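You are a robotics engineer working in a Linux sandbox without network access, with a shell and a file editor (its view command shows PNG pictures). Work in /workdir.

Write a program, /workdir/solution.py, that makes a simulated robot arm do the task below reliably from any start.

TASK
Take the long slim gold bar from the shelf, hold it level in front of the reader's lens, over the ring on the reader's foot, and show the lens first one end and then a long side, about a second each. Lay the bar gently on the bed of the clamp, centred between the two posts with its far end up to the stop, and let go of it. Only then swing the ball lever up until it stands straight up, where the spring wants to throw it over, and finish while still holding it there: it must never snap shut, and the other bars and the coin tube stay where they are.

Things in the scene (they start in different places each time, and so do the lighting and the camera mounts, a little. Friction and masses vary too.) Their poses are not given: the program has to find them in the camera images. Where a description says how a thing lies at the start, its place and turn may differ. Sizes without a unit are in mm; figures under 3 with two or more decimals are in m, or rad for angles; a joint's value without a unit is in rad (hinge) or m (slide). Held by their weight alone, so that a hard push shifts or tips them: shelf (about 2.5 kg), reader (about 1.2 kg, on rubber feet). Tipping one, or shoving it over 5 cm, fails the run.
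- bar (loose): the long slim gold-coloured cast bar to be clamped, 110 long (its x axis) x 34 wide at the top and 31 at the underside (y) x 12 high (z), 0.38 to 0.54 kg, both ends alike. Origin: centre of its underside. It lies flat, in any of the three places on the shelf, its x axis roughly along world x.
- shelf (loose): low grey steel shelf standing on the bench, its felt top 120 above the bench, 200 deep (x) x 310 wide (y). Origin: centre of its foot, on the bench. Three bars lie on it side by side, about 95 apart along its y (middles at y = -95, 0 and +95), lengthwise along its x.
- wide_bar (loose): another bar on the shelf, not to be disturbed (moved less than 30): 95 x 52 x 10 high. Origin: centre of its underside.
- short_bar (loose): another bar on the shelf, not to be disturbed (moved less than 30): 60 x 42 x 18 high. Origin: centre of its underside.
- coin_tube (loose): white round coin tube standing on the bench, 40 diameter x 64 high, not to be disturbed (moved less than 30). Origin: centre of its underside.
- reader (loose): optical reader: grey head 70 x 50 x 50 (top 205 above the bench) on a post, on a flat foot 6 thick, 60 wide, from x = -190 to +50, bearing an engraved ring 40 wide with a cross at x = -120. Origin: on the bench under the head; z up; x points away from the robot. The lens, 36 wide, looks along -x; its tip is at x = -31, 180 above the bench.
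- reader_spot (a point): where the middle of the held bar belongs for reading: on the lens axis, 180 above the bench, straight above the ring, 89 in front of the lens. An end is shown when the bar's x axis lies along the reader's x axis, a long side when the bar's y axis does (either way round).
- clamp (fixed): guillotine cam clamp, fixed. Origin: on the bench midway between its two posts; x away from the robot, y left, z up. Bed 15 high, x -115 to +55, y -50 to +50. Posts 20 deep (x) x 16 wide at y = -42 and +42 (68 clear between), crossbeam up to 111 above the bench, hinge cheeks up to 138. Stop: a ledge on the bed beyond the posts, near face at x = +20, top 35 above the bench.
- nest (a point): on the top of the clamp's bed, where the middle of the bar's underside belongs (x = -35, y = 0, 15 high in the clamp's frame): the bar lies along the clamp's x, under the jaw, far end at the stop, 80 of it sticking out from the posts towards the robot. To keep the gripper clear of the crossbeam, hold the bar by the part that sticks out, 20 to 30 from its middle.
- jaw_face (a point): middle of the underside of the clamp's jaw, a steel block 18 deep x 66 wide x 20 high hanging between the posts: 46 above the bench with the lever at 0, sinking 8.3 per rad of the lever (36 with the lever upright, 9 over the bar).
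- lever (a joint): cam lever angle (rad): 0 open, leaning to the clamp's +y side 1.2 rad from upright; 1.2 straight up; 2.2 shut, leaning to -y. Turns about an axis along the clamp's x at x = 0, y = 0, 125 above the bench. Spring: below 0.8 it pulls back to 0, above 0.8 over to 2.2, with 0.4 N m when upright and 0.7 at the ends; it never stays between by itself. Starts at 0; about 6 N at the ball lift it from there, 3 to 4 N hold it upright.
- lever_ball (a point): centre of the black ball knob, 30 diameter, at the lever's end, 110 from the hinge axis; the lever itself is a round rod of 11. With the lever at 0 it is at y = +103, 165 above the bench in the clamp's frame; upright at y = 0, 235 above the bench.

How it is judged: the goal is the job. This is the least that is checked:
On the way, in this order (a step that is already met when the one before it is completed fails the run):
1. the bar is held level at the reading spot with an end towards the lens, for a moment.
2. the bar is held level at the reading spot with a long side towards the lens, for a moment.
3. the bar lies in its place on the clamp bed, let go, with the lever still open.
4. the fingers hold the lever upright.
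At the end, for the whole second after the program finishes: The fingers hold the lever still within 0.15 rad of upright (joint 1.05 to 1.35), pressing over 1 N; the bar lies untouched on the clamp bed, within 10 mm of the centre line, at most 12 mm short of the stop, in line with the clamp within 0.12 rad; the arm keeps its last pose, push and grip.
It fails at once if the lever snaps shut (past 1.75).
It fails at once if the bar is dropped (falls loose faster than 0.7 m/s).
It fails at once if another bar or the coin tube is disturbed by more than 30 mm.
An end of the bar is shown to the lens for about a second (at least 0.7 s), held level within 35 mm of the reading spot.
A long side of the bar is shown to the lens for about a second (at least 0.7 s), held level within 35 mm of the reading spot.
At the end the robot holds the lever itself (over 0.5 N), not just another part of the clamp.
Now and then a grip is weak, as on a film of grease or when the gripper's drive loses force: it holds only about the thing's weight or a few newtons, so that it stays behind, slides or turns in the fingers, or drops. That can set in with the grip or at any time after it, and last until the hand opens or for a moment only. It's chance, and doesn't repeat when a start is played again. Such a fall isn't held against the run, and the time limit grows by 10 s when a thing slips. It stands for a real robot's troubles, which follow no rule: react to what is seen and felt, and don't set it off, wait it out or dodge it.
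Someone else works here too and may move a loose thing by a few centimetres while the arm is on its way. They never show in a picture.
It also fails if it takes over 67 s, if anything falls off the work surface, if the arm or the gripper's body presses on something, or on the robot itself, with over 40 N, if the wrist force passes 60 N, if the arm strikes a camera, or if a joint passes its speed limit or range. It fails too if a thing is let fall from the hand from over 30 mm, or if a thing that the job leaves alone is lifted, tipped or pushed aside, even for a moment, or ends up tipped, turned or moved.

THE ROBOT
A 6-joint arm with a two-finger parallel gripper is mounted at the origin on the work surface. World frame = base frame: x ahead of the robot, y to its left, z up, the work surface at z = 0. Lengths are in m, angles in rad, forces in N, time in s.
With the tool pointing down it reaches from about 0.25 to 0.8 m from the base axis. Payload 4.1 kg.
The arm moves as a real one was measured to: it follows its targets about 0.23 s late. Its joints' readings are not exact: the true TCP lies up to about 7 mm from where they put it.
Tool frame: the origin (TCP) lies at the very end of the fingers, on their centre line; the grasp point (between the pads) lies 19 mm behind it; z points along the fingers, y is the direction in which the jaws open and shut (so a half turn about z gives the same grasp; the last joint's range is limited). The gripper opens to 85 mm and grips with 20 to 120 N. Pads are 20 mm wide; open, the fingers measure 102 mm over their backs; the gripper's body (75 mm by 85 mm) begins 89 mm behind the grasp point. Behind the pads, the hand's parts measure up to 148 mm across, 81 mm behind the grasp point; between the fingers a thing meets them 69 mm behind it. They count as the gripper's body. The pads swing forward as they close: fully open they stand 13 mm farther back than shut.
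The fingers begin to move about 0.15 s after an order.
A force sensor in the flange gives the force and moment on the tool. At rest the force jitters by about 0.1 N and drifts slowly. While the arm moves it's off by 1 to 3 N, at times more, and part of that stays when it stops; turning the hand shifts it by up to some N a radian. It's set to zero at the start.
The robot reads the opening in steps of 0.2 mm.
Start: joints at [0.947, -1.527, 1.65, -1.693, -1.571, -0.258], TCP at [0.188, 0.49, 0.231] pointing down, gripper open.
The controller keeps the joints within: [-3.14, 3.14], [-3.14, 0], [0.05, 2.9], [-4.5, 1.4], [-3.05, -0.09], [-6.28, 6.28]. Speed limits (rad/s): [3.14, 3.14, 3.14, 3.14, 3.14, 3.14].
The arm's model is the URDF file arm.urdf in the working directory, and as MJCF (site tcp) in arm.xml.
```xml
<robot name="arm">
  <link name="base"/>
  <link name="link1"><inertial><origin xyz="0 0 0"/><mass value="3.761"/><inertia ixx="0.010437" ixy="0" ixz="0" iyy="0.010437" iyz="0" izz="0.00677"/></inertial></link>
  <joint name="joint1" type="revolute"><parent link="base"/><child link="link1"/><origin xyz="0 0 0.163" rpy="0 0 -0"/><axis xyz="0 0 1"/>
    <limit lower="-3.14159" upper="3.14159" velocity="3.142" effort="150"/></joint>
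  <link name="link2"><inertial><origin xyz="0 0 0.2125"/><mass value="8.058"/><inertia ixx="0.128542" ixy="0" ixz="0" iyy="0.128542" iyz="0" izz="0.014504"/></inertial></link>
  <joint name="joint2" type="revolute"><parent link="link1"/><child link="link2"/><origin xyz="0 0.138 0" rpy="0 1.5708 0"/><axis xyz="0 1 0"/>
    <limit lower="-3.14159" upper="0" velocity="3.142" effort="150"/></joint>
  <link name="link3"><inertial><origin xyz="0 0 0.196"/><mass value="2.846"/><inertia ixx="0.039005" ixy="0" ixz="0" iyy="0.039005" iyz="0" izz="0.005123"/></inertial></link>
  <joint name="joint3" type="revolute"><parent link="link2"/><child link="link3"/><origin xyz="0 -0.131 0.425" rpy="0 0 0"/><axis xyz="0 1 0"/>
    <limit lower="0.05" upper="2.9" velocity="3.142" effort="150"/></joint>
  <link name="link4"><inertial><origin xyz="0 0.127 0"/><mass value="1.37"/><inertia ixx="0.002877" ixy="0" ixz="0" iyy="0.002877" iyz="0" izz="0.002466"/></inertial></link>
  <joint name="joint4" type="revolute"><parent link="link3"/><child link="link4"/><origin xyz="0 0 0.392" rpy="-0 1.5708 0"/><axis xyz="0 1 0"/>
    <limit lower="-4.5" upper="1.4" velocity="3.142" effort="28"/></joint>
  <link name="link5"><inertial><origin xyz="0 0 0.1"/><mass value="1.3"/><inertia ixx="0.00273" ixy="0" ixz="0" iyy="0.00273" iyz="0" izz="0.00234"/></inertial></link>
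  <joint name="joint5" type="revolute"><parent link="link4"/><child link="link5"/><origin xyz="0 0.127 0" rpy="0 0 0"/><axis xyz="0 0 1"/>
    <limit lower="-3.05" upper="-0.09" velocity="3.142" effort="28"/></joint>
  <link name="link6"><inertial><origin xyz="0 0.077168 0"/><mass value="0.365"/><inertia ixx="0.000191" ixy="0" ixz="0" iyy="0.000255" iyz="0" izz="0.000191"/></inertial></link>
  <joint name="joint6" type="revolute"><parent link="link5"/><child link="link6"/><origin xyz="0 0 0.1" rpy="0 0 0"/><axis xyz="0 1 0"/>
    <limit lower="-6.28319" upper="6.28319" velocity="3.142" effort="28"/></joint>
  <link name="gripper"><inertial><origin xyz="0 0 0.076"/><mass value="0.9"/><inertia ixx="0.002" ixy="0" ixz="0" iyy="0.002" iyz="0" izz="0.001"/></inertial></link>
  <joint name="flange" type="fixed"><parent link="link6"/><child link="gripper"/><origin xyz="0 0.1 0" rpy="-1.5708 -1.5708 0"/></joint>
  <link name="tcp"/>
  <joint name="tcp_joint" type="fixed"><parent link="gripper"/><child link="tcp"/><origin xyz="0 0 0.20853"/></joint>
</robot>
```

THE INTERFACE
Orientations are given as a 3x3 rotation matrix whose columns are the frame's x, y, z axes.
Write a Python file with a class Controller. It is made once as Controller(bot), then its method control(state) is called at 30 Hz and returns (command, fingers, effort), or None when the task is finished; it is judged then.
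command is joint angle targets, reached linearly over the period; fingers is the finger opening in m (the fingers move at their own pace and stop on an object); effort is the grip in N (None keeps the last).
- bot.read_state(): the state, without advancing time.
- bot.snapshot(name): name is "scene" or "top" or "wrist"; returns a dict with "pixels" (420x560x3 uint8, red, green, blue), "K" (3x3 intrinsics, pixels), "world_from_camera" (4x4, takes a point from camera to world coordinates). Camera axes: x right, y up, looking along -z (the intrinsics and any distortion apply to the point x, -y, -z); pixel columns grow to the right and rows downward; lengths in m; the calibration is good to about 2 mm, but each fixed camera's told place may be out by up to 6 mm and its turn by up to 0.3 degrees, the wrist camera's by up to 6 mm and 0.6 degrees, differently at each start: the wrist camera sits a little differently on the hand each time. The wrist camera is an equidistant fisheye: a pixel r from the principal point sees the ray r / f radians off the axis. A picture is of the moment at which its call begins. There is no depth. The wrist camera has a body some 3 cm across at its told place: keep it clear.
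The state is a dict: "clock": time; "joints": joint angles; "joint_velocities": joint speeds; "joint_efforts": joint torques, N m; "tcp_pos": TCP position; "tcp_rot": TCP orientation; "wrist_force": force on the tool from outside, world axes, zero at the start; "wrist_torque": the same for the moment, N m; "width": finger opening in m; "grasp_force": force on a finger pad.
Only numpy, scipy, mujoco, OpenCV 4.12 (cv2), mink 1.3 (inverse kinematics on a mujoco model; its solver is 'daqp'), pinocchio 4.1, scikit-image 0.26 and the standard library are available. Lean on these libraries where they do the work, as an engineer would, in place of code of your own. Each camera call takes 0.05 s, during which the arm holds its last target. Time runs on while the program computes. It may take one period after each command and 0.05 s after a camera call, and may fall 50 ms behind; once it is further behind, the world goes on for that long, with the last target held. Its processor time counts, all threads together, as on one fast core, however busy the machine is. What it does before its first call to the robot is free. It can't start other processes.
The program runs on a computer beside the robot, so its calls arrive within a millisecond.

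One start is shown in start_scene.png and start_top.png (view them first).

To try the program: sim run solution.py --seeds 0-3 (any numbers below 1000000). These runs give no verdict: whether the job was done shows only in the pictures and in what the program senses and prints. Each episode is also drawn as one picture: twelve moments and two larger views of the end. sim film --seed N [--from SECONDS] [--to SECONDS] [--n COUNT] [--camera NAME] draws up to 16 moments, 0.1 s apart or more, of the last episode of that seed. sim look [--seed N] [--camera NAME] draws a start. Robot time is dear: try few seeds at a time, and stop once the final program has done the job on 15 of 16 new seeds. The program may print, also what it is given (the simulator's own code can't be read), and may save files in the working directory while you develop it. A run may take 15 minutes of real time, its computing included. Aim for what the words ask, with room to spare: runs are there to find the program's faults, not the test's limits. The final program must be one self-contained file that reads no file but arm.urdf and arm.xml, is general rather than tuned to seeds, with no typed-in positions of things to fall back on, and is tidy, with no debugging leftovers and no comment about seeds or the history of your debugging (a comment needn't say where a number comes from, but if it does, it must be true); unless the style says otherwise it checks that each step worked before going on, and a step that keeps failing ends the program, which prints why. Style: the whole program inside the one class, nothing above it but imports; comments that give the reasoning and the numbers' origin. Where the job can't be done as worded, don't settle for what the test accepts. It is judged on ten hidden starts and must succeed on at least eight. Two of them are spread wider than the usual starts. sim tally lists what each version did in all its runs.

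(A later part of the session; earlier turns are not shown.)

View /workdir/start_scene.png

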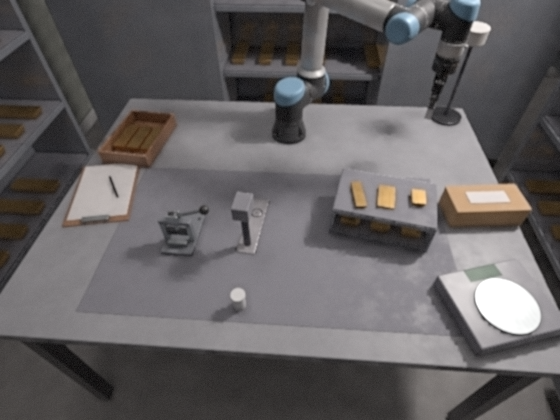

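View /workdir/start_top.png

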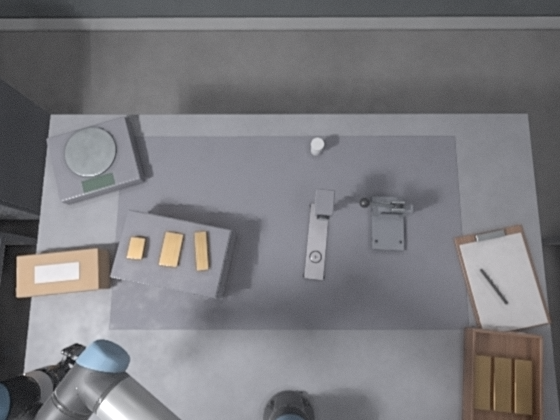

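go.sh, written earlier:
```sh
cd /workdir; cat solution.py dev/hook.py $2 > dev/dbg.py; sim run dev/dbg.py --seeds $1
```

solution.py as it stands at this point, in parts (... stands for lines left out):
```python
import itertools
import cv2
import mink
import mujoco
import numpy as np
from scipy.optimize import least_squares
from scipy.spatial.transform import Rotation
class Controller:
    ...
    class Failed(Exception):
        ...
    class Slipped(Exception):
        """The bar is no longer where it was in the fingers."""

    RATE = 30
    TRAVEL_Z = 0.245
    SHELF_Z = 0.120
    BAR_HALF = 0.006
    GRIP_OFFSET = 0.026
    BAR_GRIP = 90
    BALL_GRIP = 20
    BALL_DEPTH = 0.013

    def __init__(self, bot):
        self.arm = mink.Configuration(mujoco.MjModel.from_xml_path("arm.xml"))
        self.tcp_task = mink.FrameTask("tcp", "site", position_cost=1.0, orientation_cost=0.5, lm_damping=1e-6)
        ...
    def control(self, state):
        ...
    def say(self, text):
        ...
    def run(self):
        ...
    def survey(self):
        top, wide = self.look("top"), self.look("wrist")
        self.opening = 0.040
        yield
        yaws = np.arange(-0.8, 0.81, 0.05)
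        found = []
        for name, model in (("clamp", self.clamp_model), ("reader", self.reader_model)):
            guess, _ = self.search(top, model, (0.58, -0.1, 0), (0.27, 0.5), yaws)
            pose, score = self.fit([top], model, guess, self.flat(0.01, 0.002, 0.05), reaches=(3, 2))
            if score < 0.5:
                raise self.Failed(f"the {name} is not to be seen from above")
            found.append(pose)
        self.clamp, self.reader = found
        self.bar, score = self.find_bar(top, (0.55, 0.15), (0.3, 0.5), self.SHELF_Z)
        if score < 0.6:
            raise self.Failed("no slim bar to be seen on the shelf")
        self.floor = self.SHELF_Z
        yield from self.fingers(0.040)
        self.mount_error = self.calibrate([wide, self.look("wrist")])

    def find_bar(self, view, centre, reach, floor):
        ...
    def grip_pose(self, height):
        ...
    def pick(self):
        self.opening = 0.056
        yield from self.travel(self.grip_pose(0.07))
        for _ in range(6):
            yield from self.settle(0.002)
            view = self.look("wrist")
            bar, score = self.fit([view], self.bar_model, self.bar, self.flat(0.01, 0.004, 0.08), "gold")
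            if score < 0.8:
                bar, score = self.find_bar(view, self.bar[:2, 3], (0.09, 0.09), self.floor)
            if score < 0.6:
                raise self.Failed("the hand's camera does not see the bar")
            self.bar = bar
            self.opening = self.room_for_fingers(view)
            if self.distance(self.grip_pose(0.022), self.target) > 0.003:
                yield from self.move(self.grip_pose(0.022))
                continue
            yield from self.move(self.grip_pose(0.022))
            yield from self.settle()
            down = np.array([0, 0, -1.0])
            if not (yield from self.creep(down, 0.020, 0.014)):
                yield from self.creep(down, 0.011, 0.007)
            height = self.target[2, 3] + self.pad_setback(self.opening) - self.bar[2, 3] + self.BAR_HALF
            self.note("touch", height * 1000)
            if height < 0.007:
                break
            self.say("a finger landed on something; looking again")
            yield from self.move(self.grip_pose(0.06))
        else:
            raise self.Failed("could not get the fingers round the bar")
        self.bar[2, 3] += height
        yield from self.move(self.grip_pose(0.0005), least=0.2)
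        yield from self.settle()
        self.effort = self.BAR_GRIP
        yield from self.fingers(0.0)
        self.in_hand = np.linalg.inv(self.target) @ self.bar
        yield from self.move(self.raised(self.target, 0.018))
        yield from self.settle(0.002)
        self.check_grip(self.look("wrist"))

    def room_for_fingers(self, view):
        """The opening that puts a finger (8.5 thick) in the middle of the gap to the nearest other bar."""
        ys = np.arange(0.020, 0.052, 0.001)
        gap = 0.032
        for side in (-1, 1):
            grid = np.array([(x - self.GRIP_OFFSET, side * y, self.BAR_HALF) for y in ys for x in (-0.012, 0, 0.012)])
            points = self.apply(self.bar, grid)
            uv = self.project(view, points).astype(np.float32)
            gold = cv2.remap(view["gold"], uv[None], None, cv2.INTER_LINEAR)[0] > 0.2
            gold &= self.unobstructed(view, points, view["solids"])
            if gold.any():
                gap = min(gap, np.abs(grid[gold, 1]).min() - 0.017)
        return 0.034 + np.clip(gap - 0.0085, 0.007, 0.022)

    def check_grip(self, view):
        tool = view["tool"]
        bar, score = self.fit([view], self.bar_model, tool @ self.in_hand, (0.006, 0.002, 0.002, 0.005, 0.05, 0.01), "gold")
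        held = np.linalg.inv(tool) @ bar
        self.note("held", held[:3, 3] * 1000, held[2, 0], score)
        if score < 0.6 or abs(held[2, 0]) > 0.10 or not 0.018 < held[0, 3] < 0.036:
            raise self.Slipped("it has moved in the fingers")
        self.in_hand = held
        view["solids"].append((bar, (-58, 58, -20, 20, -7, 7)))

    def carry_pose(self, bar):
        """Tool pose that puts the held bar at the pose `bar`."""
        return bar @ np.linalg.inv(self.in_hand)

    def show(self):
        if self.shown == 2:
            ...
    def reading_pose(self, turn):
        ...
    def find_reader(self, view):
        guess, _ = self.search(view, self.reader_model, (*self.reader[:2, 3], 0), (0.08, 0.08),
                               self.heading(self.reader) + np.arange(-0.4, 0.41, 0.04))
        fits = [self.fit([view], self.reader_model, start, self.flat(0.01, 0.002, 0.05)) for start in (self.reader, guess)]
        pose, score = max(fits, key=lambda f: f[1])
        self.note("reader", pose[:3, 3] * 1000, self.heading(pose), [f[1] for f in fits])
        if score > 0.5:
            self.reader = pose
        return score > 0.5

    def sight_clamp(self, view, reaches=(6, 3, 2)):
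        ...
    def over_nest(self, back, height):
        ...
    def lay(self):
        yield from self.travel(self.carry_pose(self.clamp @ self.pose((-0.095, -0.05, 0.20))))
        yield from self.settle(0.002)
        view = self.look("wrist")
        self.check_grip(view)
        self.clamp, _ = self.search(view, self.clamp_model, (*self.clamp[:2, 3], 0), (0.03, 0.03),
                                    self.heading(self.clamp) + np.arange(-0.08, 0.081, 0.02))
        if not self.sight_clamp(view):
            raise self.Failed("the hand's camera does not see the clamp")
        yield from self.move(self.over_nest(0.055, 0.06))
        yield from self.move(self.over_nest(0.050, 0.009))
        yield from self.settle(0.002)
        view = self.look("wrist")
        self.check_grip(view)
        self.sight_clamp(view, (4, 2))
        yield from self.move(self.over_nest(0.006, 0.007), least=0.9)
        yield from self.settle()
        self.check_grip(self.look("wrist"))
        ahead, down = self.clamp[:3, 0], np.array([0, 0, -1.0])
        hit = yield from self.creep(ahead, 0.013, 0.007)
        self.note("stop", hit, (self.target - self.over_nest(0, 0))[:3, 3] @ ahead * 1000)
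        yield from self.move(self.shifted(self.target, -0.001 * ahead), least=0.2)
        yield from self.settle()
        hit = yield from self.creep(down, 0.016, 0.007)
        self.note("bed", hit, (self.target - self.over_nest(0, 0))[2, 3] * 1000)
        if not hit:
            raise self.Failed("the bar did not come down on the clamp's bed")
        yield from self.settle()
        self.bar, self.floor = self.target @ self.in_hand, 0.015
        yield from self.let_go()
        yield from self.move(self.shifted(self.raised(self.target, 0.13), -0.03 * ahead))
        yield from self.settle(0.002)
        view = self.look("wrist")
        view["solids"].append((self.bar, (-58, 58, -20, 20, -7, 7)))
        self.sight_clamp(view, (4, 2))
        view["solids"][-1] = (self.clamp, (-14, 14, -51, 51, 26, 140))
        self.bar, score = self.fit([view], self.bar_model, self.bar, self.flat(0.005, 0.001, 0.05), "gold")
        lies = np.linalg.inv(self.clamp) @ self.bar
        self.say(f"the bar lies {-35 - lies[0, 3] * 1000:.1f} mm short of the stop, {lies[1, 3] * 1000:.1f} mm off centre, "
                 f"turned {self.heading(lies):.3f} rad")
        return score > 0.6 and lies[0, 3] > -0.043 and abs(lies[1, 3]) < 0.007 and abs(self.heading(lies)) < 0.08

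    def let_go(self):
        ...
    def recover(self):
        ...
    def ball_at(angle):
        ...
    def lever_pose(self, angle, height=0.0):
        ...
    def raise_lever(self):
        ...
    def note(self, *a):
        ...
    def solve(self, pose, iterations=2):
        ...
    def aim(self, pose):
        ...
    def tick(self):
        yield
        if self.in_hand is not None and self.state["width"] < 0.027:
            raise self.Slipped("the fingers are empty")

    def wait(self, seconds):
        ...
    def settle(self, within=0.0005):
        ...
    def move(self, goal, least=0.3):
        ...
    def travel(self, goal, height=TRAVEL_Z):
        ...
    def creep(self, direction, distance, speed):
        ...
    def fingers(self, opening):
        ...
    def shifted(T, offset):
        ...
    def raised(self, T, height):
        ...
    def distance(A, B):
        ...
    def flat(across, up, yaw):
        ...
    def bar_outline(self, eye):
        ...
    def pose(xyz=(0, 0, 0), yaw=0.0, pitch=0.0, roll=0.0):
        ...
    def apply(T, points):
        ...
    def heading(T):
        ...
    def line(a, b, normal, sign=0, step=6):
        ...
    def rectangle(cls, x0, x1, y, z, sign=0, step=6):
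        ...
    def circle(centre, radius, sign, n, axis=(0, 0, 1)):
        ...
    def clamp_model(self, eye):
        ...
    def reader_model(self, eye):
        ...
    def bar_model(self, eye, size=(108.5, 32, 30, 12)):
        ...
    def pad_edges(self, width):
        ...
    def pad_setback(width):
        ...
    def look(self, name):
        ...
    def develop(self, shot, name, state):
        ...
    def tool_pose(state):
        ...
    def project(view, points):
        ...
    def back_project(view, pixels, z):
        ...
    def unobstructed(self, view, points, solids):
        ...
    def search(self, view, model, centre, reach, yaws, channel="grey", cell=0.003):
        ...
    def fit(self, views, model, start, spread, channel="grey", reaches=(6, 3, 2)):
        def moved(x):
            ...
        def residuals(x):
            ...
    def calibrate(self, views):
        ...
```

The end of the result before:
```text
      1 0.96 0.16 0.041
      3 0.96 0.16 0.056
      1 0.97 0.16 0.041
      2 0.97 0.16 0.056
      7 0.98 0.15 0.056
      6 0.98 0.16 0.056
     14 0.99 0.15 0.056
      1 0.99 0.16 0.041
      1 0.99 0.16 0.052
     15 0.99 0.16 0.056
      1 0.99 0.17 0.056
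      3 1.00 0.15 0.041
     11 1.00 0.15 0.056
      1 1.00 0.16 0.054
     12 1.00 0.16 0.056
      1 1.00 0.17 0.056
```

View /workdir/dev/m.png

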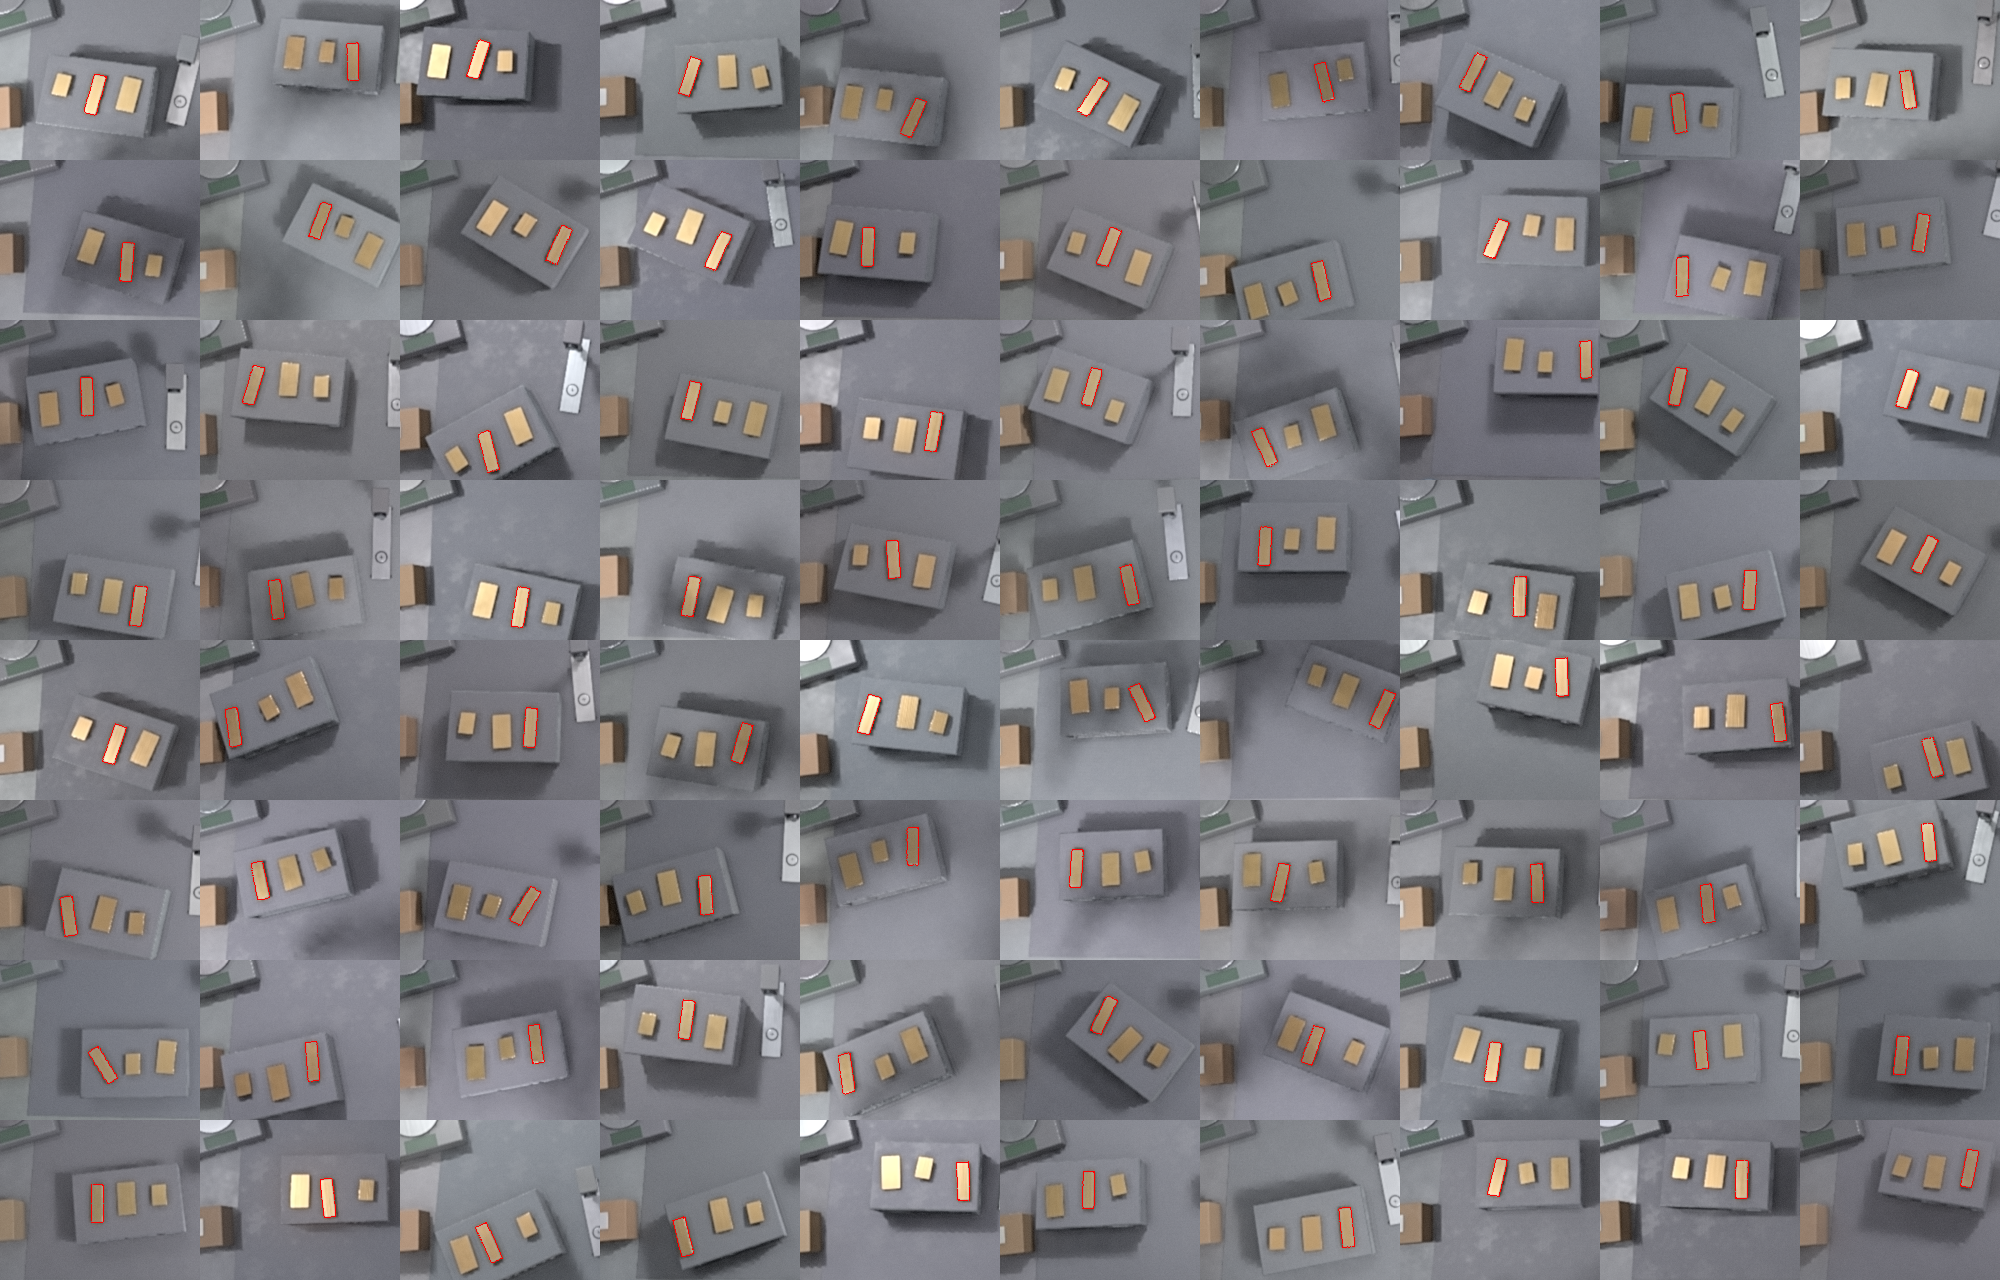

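```bash
cd /workdir; sed -i 's/np.arange(0.020, 0.052/np.arange(0.022, 0.052/' solution.py; bash dev/go.sh 0
```

```text
seed 0: ran (11.17 s, 0.74 s of it while the program computed)
  peaks (forces smoothed over 0.04 s; joint_speed as a share of its limit): {'wrist_N': 14.31, 'joint_speed': 0.41}
  printed:
      1.2     mount [-1.34  3.49 -0.71] 0.888
      6.9     touch 0.316
      7.9 s  the bar slipped: the fingers are empty
      9.9 s  giving up: no recovery yet
    dev/runs/213764581.pkl
seed 0 drawn, picture: /workdir/pics/film_4_0.png
1 run
```

```bash
cd /workdir; cat > dev/lg.py <<'E'
import pickle,sys,numpy as np,cv2
np.set_printoptions(precision=2,suppress=True,linewidth=200)
sh,log=pickle.load(open('dev/runs/%s.pkl'%sys.argv[1],'rb'))
a,b,n=map(float,sys.argv[2:5])
for i,(st,T,w) in enumerate(log):
    if a<=st['clock']<=b and i%n==0: print('%.2f'%st['clock'],(st['tcp_pos']*1e3).round(1),((T[:3,3]-st['tcp_pos'])*1e3).round(1),st['wrist_force'].round(1),st['wrist_torque'],'%.1f %.1f %.1f'%(w*1e3,st['width']*1e3,st['grasp_force']))
S=[s for s in sh if a<=s['st']['clock']<=b][:12]
ims=[cv2.putText(s['pixels'][...,::-1].copy(),'%.1f'%s['st']['clock'],(5,20),0,.7,(0,255,255),2) for s in S]
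while len(ims)%3 or not ims: ims.append(np.zeros((420,560,3),'uint8'))
cv2.imwrite('dev/m.png',np.vstack([np.hstack(ims[i:i+3]) for i in range(0,len(ims),3)]))
E
python dev/lg.py 213764581 4 8.2 2
```

View /workdir/dev/m.png

```text
4.06 [441.2 302.2 142.1] [-0.  -0.1 -0.8] [ 5.4 -7.   0.4] [-0.23 -0.18 -0.07] 56.0 56.0 0.0
4.12 [441.2 302.2 141.8] [ 0.  -0.2 -0.6] [ 5.4 -7.3  0.1] [-0.24 -0.19 -0.08] 56.0 56.0 0.0
4.19 [441.2 302.2 141.6] [ 0.  -0.3 -0.4] [ 5.3 -7.2  0.1] [-0.24 -0.18 -0.08] 56.0 56.0 0.0
4.26 [441.2 302.2 141.4] [ 0.  -0.3 -0.3] [ 5.9 -7.3  0.1] [-0.24 -0.19 -0.08] 56.0 56.0 0.0
4.33 [441.2 302.1 141.3] [ 0.  -0.2 -1.2] [ 5.4 -7.1 -0.3] [-0.25 -0.18 -0.08] 56.0 56.0 0.0
4.39 [441.2 302.  141.2] [ 0.  -0.1 -2. ] [ 5.5 -7.2 -0. ] [-0.24 -0.18 -0.08] 56.0 56.0 0.0
4.46 [441.2 302.  140.9] [-0.  -0.1 -2.6] [ 5.7 -7.1 -0. ] [-0.25 -0.18 -0.08] 56.0 56.0 0.0
4.53 [441.2 301.9 140.4] [-0.  -0.1 -3. ] [ 5.6 -6.8  0.1] [-0.25 -0.18 -0.08] 56.0 56.0 0.0
4.59 [441.2 301.9 139.7] [-0.  -0.  -3.3] [ 5.9 -7.2 -0.2] [-0.24 -0.19 -0.08] 56.0 56.0 0.0
4.66 [441.2 301.9 138.9] [-0.  -0.  -3.4] [ 5.5 -7.5  0.1] [-0.25 -0.18 -0.09] 56.0 56.0 0.0
4.72 [441.2 301.9 138.1] [-0.  -0.  -3.5] [ 5.7 -7.2  0. ] [-0.25 -0.18 -0.08] 56.0 56.0 0.0
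4.79 [441.2 301.9 137.2] [-0.  -0.  -3.6] [ 5.3 -7.5 -0.1] [-0.25 -0.17 -0.08] 56.0 56.0 0.0
4.86 [441.2 301.9 136.3] [-0.  -0.  -3.6] [ 5.5 -7.6 -0.2] [-0.25 -0.18 -0.08] 56.0 56.0 0.0
4.92 [441.2 301.9 135.4] [-0.  -0.  -3.6] [ 5.6 -7.3 -0.1] [-0.24 -0.19 -0.09] 56.0 56.0 0.0
4.99 [441.2 301.9 134.4] [-0.  -0.  -3.6] [ 5.9 -7.6  0. ] [-0.26 -0.18 -0.08] 56.0 56.0 0.0
5.06 [441.2 301.9 133.5] [-0.  -0.  -3.6] [ 5.6 -7.5 -0.4] [-0.25 -0.18 -0.08] 56.0 56.0 0.0
5.12 [441.2 301.9 132.6] [-0.  -0.  -3.6] [ 4.7 -7.5 -0.3] [-0.25 -0.19 -0.08] 56.0 56.0 0.0
5.19 [441.2 301.9 131.6] [-0.   0.  -3.6] [ 5.2 -8.1  0.1] [-0.25 -0.17 -0.08] 56.0 56.0 0.0
5.26 [441.2 301.9 130.7] [-0.  -0.  -3.6] [ 5.5 -7.8  0.3] [-0.26 -0.18 -0.08] 56.0 56.0 0.0
5.33 [441.2 301.9 129.8] [-0.  -0.  -3.6] [ 5.6 -7.3 -0.4] [-0.25 -0.18 -0.08] 56.0 56.0 0.0
5.39 [441.2 301.9 128.8] [-0.   0.  -3.6] [ 5.3 -7.  -0.1] [-0.24 -0.19 -0.08] 56.0 56.0 0.0
5.46 [441.2 301.9 127.9] [-0.  -0.  -3.6] [ 5.2 -7.8  0.2] [-0.25 -0.18 -0.08] 56.0 56.0 0.0
5.53 [441.2 301.9 127. ] [-0.   0.  -3.6] [ 5.5 -7.8  0.2] [-0.26 -0.19 -0.08] 56.0 56.0 0.0
5.59 [441.2 301.9 126. ] [-0.   0.  -3.6] [ 4.9 -7.2  0. ] [-0.25 -0.19 -0.08] 56.0 56.0 0.0
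5.66 [441.2 301.9 125.1] [-0.  -0.  -3.6] [ 5.8 -7.3  0. ] [-0.25 -0.19 -0.08] 56.0 56.0 0.0
5.72 [441.2 301.9 124.2] [-0.  -0.  -3.4] [ 6.  -7.9  0.3] [-0.27 -0.2  -0.08] 56.0 56.0 0.0
5.79 [441.2 301.9 123.2] [-0.   0.  -2.9] [ 5.8 -7.9  0.4] [-0.26 -0.2  -0.08] 56.0 56.0 0.0
5.86 [441.2 301.9 122.4] [-0.   0.  -2.5] [ 5.7 -7.2 -0. ] [-0.24 -0.19 -0.08] 56.0 56.0 0.0
5.92 [441.2 301.9 121.6] [ 0.   0.  -2.2] [ 6.  -7.3  0.4] [-0.25 -0.19 -0.08] 56.0 56.0 0.0
5.99 [441.2 301.9 121. ] [ 0.   0.  -2.1] [ 6.  -6.9 -0.1] [-0.25 -0.2  -0.08] 56.0 56.0 0.0
6.06 [441.2 301.9 120.4] [ 0. -0. -2.] [ 5.8 -7.2 -0. ] [-0.25 -0.19 -0.08] 56.0 56.0 0.0
6.12 [441.2 301.9 119.9] [-0.  -0.  -1.9] [ 5.6 -7.1 -0.2] [-0.25 -0.19 -0.08] 56.0 56.0 0.0
6.19 [441.2 301.9 119.4] [ 0.  -0.  -1.9] [ 5.6 -7.4 -0.4] [-0.25 -0.19 -0.09] 56.0 56.0 0.0
6.26 [441.2 301.9 118.9] [-0.  -0.  -1.8] [ 5.5 -7.4 -0.2] [-0.25 -0.19 -0.08] 56.0 56.0 0.0
6.33 [441.2 301.9 118.4] [-0.  -0.  -1.8] [ 5.5 -7.6  0.2] [-0.25 -0.19 -0.08] 56.0 56.0 0.0
6.39 [441.2 301.9 117.9] [-0.  -0.  -1.8] [ 5.8 -7.5 -0. ] [-0.24 -0.2  -0.08] 56.0 56.0 0.0
6.46 [441.2 301.9 117.5] [-0.   0.  -1.8] [ 5.7 -7.3 -0.2] [-0.24 -0.19 -0.08] 56.0 56.0 0.0
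6.53 [441.2 301.9 117. ] [ 0.  -0.  -1.8] [ 5.4 -7.5 -0.2] [-0.25 -0.19 -0.08] 56.0 56.0 0.0
6.59 [441.2 301.9 116.5] [-0.  -0.  -1.8] [ 5.6 -7.1 -0.2] [-0.24 -0.19 -0.08] 56.0 56.0 0.0
6.66 [441.2 301.9 116.1] [-0.   0.  -1.8] [ 5.9 -7.   0.2] [-0.24 -0.19 -0.08] 56.0 56.0 0.0
6.72 [441.2 301.9 115.6] [-0.  -0.  -1.8] [ 6.  -7.2  0.2] [-0.24 -0.2  -0.09] 56.0 56.0 0.0
6.79 [441.2 301.9 115.1] [ 0.  -0.  -1.8] [ 5.5 -7.1 -0.1] [-0.24 -0.18 -0.08] 56.0 56.0 0.0
6.86 [441.3 301.9 114.8] [-0.1 -0.   0.5] [ 3.1 -7.7  6.5] [-0.6   0.49 -0.13] 56.0 56.0 3.3
6.92 [441.3 301.9 114.8] [-0.1 -0.   2.7] [ 2.3 -7.7  7.8] [-0.72  0.77 -0.13] 56.0 56.0 4.0
6.99 [441.2 301.9 114.9] [-0.  -0.   4.8] [ 4.4 -7.3  2.7] [-0.44  0.23 -0.11] 56.0 56.0 1.4
7.06 [441.1 301.9 115.5] [0.  0.  4.4] [ 5.3 -7.1 -0.3] [-0.25 -0.17 -0.08] 56.0 56.0 0.0
7.12 [441.2 301.9 116.8] [0.  0.  3.2] [ 5.1 -7.1  0.3] [-0.23 -0.19 -0.08] 56.0 56.0 0.0
7.19 [441.2 301.9 117.9] [-0. -0.  2.] [ 5.7 -6.9  0.4] [-0.24 -0.19 -0.08] 56.0 56.0 0.0
7.26 [441.2 301.9 118.7] [-0.  -0.   1.2] [ 5.5 -7.  -0.4] [-0.24 -0.19 -0.09] 56.0 56.0 0.0
7.33 [441.2 301.9 119.2] [-0.  -0.   0.7] [ 6.  -7.1 -0.3] [-0.25 -0.19 -0.09] 56.0 56.0 0.0
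7.39 [441.2 301.9 119.5] [-0.  -0.   0.4] [ 5.6 -7.2 -0.1] [-0.25 -0.19 -0.09] 0.0 56.0 0.0
7.46 [441.2 301.9 119.7] [-0.  -0.   0.2] [ 5.6 -7.2 -0.3] [-0.26 -0.2  -0.08] 0.0 56.0 0.0
7.53 [441.2 301.9 119.8] [-0.  -0.   0.1] [ 5.9 -7.3 -0.6] [-0.25 -0.19 -0.09] 0.0 56.0 0.0
7.59 [441.2 301.9 119.8] [-0.  -0.   0.1] [ 5.9 -7.2 -0.6] [-0.25 -0.2  -0.09] 0.0 50.1 0.0
7.66 [441.2 301.9 119.9] [-0. -0.  0.] [ 6.  -7.  -0.6] [-0.25 -0.2  -0.09] 0.0 40.0 0.0
7.72 [441.3 301.8 120. ] [-0.1  0.  -0.1] [ 1.1 -7.6 16.3] [-0.67  1.33 -0.16] 0.0 30.5 27.9
7.79 [441.6 302.  120.8] [-0.4 -0.1 -0.8] [ 3.6 -8.1 10.5] [-0.63  0.59 -0.13] 0.0 25.7 91.8
7.86 [441.6 302.  120.7] [-0.4 -0.1 -0.8] [ 3.6 -8.3 11. ] [-0.66  0.53 -0.13] 0.0 25.7 91.8
7.92 [441.6 302.  120.7] [-0.4 -0.1 -0.6] [ 3.7 -8.1 11. ] [-0.65  0.52 -0.13] 0.0 25.7 91.8
8.14 [441.6 302.  120.8] [-0.4 -0.1 -0.7] [ 4.9 -7.7  8.9] [-0.5   0.2  -0.11] 0.0 25.7 91.6
```

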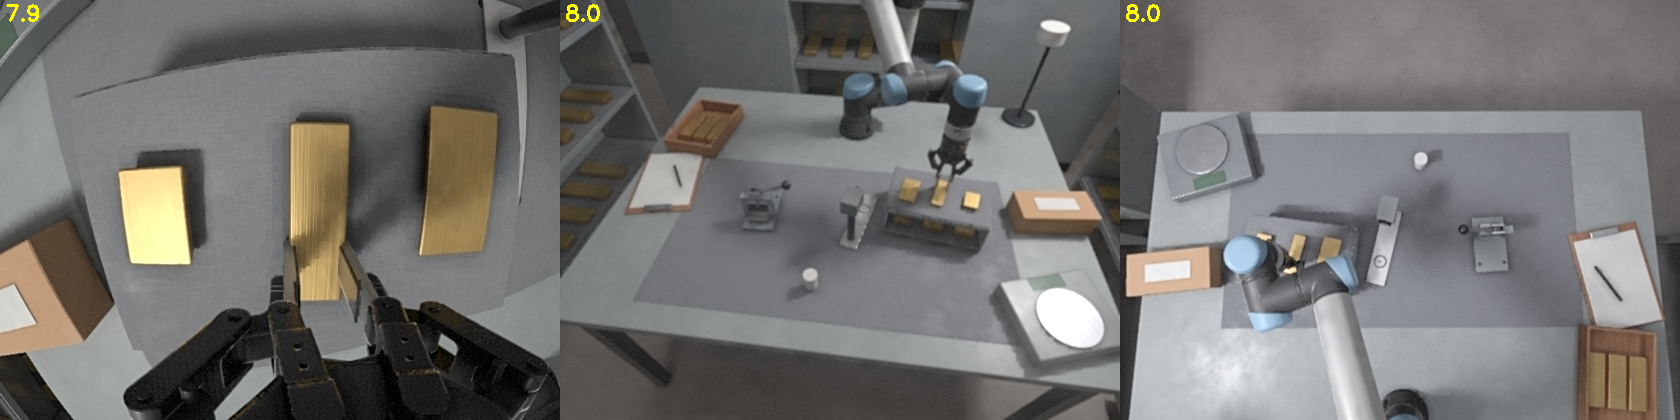

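```bash
cd /workdir; sed -i 's/BAR_GRIP = 90/BAR_GRIP = 60/; s/self.state\["width"\] < 0.027:/self.state["width"] < 0.018:/; s/grip_pose(0.0005)/grip_pose(0.0012)/' solution.py; bash dev/go.sh 0
```

```text
seed 0: ran (24.45 s, 0.77 s of it while the program computed)
  peaks (forces smoothed over 0.04 s; joint_speed as a share of its limit): {'wrist_N': 10.56, 'joint_speed': 0.63}
  printed:
      1.2     mount [-1.37  3.5  -0.75] 0.888
      6.9     touch 0.311
      8.5     held [25.69 -0.67 -5.62] -0.035 0.969
     10.5     held [25.64 -0.74 -5.27] -0.026 0.968
     10.5     reader [566.7   34.33  -0.07] -0.252 [0.69 0.76]
     12.6     held [25.56 -0.76 -5.4 ] -0.019 0.968
     12.6     reader [567.84  33.92  -6.66] -0.253 [0.88 0.88]
     12.6 s  showed an end
     15.1     held [25.9  -0.51 -4.38] -0.034 0.969
     15.1     reader [571.31  30.73 -10.59] -0.252 [0.79 0.72]
     15.1 s  showed a long side
     17.7     held [25.53 -0.8  -5.34] -0.036 0.984
     17.7     clamp [ 529.62 -275.44   -1.67] 0.039 0.885
     19.2     held [25.53 -0.8  -5.86] -0.033 0.984
     19.2     clamp [ 530.12 -275.43   -1.57] 0.045 0.761
     21.1     held [25.79 -1.23 -5.9 ] -0.037 0.391
     21.1 s  the bar slipped: it has moved in the fingers
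     23.1 s  giving up: no recovery yet
    dev/runs/213806211.pkl
seed 0 drawn, picture: /workdir/pics/film_5_0.png
1 run
```

```bash
cd /workdir; python dev/lg.py 213806211 8 21.2 12
```

View /workdir/dev/m.png

```text
8.22 [440.9 301.8 128.1] [ 0.3  0.1 10.5] [ 5.  -7.1 -4.6] [-0.22 -0.07 -0.08] 0.0 27.9 59.8
8.67 [440.9 301.8 138. ] [ 0.3  0.1 13.2] [ 5.5 -7.7 -5.7] [-0.23 -0.07 -0.08] 0.0 27.9 59.8
9.07 [441.9 302.2 192.5] [-0.7 -0.3 51.5] [ 4.7 -8.3 -4.5] [-0.24 -0.09 -0.09] 0.0 27.9 59.8
9.47 [440.5 296.2 241.7] [ -5.7 -47.2   3.5] [ 6.  -6.3 -4.6] [ 0.06 -0.1  -0.08] 0.0 27.9 59.9
9.87 [429.3 178.8 245.8] [ -16.2 -108.3    0.1] [ 5.  -7.1 -5.5] [-0.19 -0.13 -0.08] 0.0 27.9 59.8
10.27 [411.6  47.  245.8] [ -3.4 -17.5   0.2] [ 4.4 -8.9 -5.8] [-0.56 -0.12 -0.07] 0.0 27.9 59.8
10.72 [408.2  30.4 245.3] [  6.3  14.  -14.3] [ 5.5 -7.7 -3.9] [-0.34 -0.12 -0.07] 0.0 27.9 59.9
11.12 [421.6  61.1 213.6] [  3.7   8.8 -17.8] [ 4.9 -7.6 -6. ] [-0.13 -0.18 -0.07] 0.0 27.9 59.8
11.52 [424.9  69.6 181. ] [ 0.4  0.3 -5.7] [ 5.4 -7.4 -6.1] [-0.23 -0.15 -0.08] 0.0 27.9 59.8
11.92 [425.   69.9 175.2] [ 0.3 -0.   0.2] [ 6.1 -7.4 -4.9] [-0.24 -0.16 -0.08] 0.0 27.9 59.9
12.32 [425.   69.9 175. ] [ 0.3 -0.1  0.4] [ 6.  -7.3 -5.2] [-0.24 -0.16 -0.07] 0.0 27.9 59.9
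12.77 [425.   69.9 175. ] [ 0.7 -0.7  0.2] [ 5.9 -7.4 -4.9] [-0.24 -0.16 -0.08] 0.0 27.9 59.9
13.17 [427.4  66.4 174.2] [ 5.2 -7.3 -1.3] [ 4.8 -5.8 -4.3] [-0.2  -0.11 -0.06] 0.0 27.9 59.9
13.57 [436.2  53.4 171.3] [ 6.4 -9.3 -1.7] [ 2.8 -1.2 -5.4] [-0.1  -0.07 -0.02] 0.0 27.9 59.9
13.97 [444.1  41.6 168.6] [ 2.  -2.6 -0.2] [-1.3  0.2 -3.8] [-0.06  0.04  0.01] 0.0 27.9 59.8
14.37 [445.7  39.1 168.1] [ 0.4 -0.1  0.3] [-1.4  0.4 -4.9] [-0.05  0.06  0.  ] 0.0 27.9 59.8
14.77 [445.8  39.  168.1] [ 0.3 -0.   0.4] [-1.   0.3 -5. ] [-0.06  0.06  0.01] 0.0 27.9 59.8
15.22 [445.8  39.  168. ] [ 0.3 -0.   1.6] [-1.1  0.2 -5.2] [-0.06  0.05  0.  ] 0.0 27.9 59.8
15.62 [446.2  38.9 197.9] [-0.2  0.1 45.8] [ 1.2 -0.1 -4.7] [-0.06  0.02  0.  ] 0.0 27.9 59.8
16.02 [445.7  33.9 242. ] [ -3.4 -44.2   3. ] [-1.3  1.5 -4.9] [0.22 0.05 0.01] 0.0 27.9 59.9
16.42 [440.1 -82.7 244.7] [ -13.7 -134.7    0.3] [ 0.1 -1.8 -4.1] [ 0.15 -0.04 -0.01] 0.0 27.9 59.8
16.82 [ 425.5 -270.5  245.1] [ -7.5 -55.4  -0.1] [ 5.5 -5.1 -3.9] [-0.54 -0.13 -0.06] 0.0 27.9 59.8
17.22 [ 418.4 -323.9  235.9] [ -0.5  -2.5 -37.7] [ 5.4 -5.6 -4.3] [-0.25 -0.15 -0.05] 0.0 27.9 59.8
17.62 [ 417.8 -326.2  196.5] [ 0.1 -0.3 -2.7] [ 5.4 -4.8 -6. ] [-0.2  -0.15 -0.06] 0.0 27.9 59.8
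18.07 [ 417.7 -322.6  183. ] [ -1.9  21.  -54. ] [ 5.2 -4.6 -3. ] [-0.28 -0.17 -0.06] 0.0 27.9 59.8
18.47 [ 415.2 -289.5   95.9] [ -1.    8.7 -22.5] [ 5.6 -4.6 -7.5] [-0.08 -0.17 -0.06] 0.0 27.9 59.8
18.87 [ 416.8 -281.2   48.1] [  2.2   0.6 -24.2] [ 5.2 -4.2 -6.2] [-0.2  -0.19 -0.05] 0.0 27.9 59.8
19.32 [ 418.7 -280.3   24.2] [ 0.9 -0.3 -0.3] [ 5.3 -5.1 -5.4] [-0.18 -0.16 -0.05] 0.0 27.9 59.8
19.72 [ 426.5 -280.1   23.1] [19.4  0.4 -0.7] [ 4.2 -5.4 -4.8] [-0.18 -0.08 -0.06] 0.0 27.9 59.8
20.12 [ 455.1 -279.3   21.5] [ 8.4  0.1 -0.1] [ 5.7 -5.3 -5.1] [-0.17 -0.22 -0.05] 0.0 27.9 59.8
20.52 [ 462.9 -279.    21. ] [ 0.6 -0.3  0.4] [ 5.3 -5.6 -5.2] [-0.2  -0.17 -0.06] 0.0 27.9 59.8
20.92 [ 463.2 -279.    21. ] [ 0.3 -0.2  0.4] [ 5.2 -5.2 -5.2] [-0.2  -0.16 -0.06] 0.0 27.9 59.8
```

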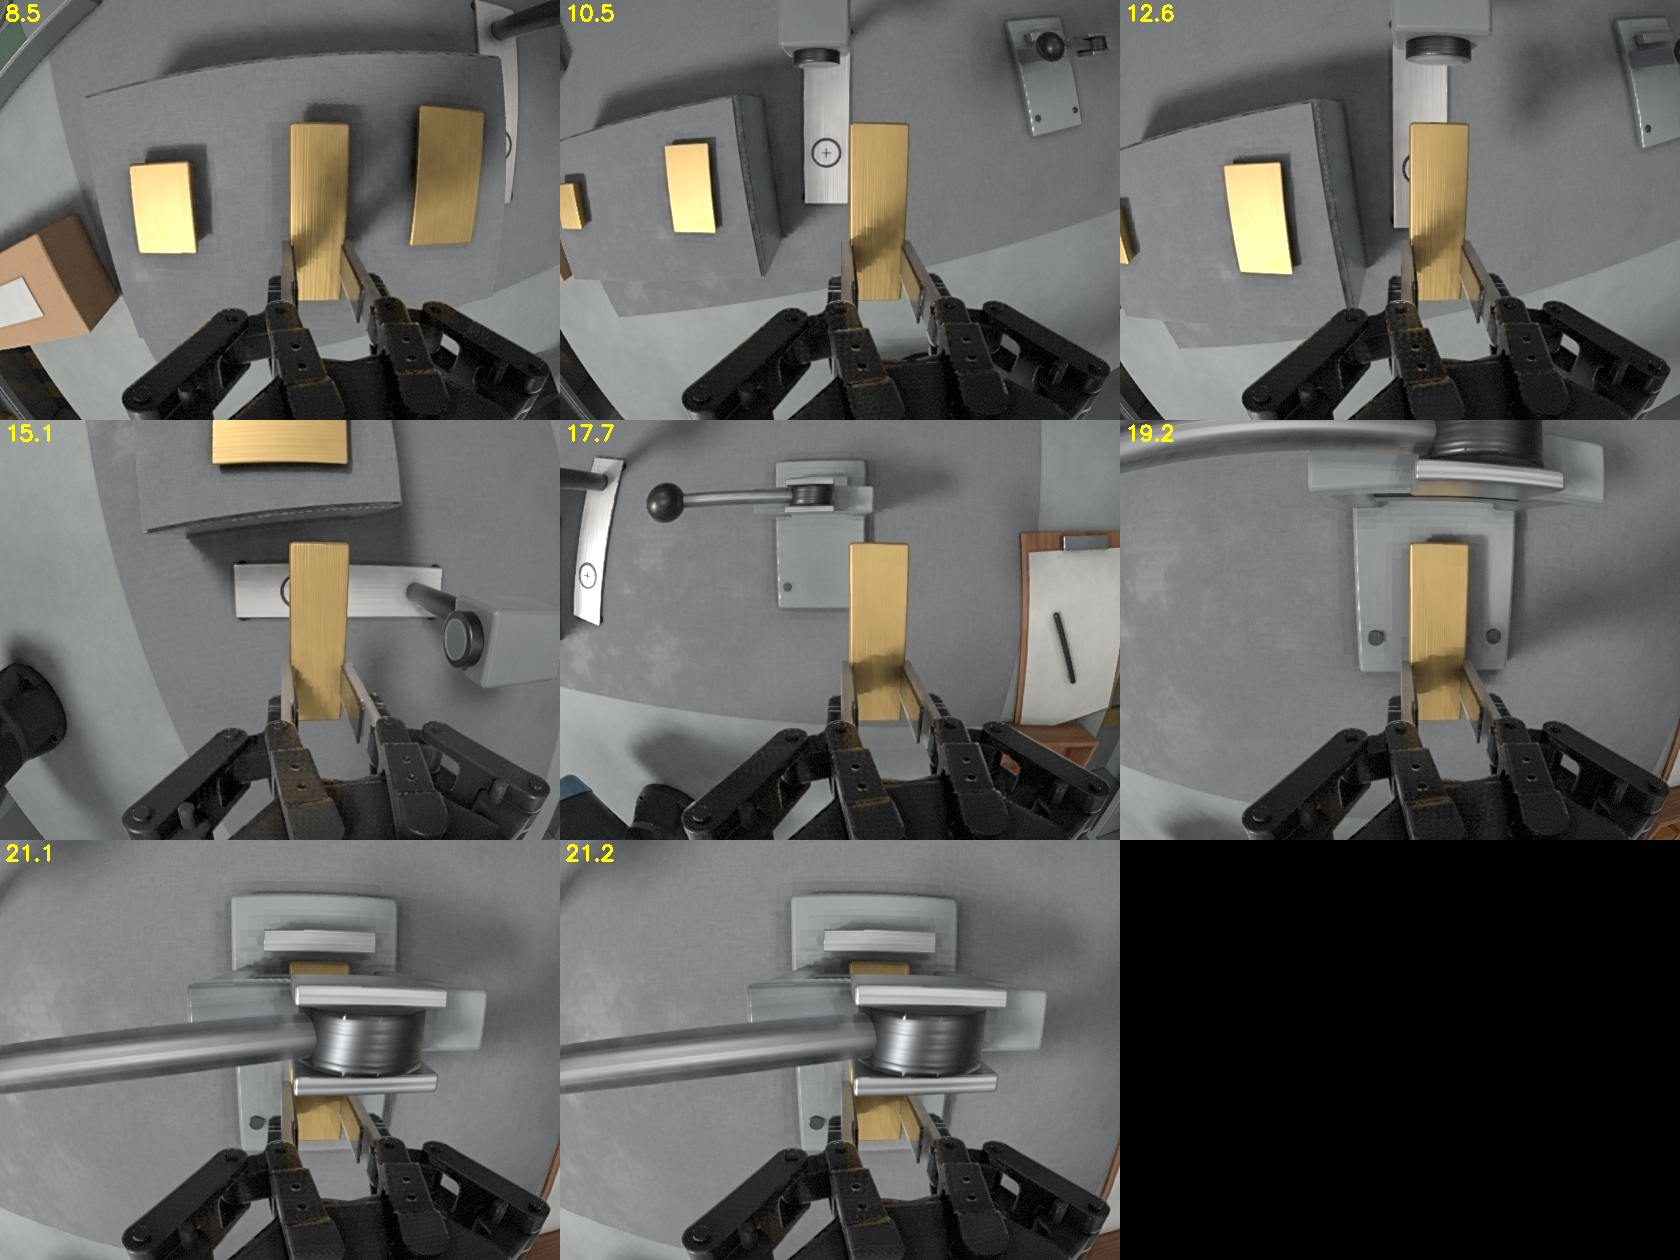

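```bash
cd /workdir; python - <<'E'
s=open('solution.py').read()
a=s.index('    def check_grip');b=s.index('    def carry_pose')
s=s[:a]+'''    def sight_held(self, view, expected):
        tool = view["tool"]
        bar, score = self.fit([view], self.bar_model, tool @ expected, (0.006, 0.002, 0.002, 0.005, 0.05, 0.01), "gold")
        view["solids"].append((bar, (-58, 58, -20, 20, -7, 7)))
        return np.linalg.inv(tool) @ bar, score

    def check_grip(self, view):
        seen, score = self.sight_held(view, self.in_hand @ self.sight_bias)
        held = seen @ np.linalg.inv(self.sight_bias)
        self.note("held", held[:3, 3] * 1000, held[2, 0], score)
        if score < 0.6 or abs(held[2, 0]) > 0.10 or not 0.018 < held[0, 3] < 0.036:
            raise self.Slipped("it has moved in the fingers")
        self.in_hand = held

'''+s[b:]
s=s.replace('''        self.in_hand = np.linalg.inv(self.target) @ self.bar
''','''        held = np.linalg.inv(self.target) @ self.bar
        seen, _ = self.sight_held(self.look("wrist"), held)
        held[:2, 3] = seen[0, 3], 0
        self.in_hand, self.sight_bias = held, np.linalg.inv(held) @ seen
''')
s=s.replace('''        self.check_grip(self.look("wrist"))
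        ahead''','''        ahead''')
s=s.replace("self.flat(0.01, 0.002, 0.05)) for start","self.flat(0.01, 1e-6, 0.05)) for start").replace("self.flat(0.01, 0.002, 0.05), reaches=(3, 2)","self.flat(0.01, 1e-6, 0.05), reaches=(3, 2)")
open('solution.py','w').write(s)
E
bash dev/go.sh 0
```

```text
seed 0: ran (36.33 s, 0.73 s of it while the program computed)
  peaks (forces smoothed over 0.04 s; joint_speed as a share of its limit): {'wrist_N': 25.14, 'joint_speed': 0.63}
  printed:
      1.1     mount [-1.34  3.51 -0.71] 0.888
      6.9     touch 0.156
      8.5     held [25.71 -0.1  -5.11] -0.002 0.969
     10.6     held [25.6  -0.16 -4.58] 0.005 0.969
     10.6     reader [566.88  34.78  -0.  ] -0.249 [0.74 0.82]
     12.6     held [25.57 -0.17 -4.72] 0.012 0.952
     12.6     reader [567.    34.46  -0.  ] -0.249 [0.73 0.73]
     12.6 s  showed an end
     15.2     held [25.9   0.02 -3.9 ] -0.005 0.954
     15.2     reader [566.5   35.24  -0.  ] -0.241 [0.62 0.62]
     15.2 s  showed a long side
     17.7     held [25.6  -0.22 -4.69] -0.007 0.952
     17.7     clamp [ 529.46 -275.5    -1.58] 0.038 0.905
     19.2     held [25.56 -0.23 -5.3 ] -0.001 0.984
     19.2     clamp [ 530.15 -275.66   -1.57] 0.042 0.622
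     22.4     stop True -0.313
     23.7     bed True 2.384
     25.2     clamp [ 529.37 -275.17   -2.5 ] 0.039 0.846
     25.2 s  the bar lies -1.4 mm short of the stop, 0.5 mm off centre, turned -0.007 rad
     27.7     clamp [ 529.6  -275.32   -2.91] 0.043 0.932
     35.0 s  holding the lever upright
    dev/runs/213860479.pkl
seed 0 drawn, picture: /workdir/pics/film_6_0.png
1 run
```

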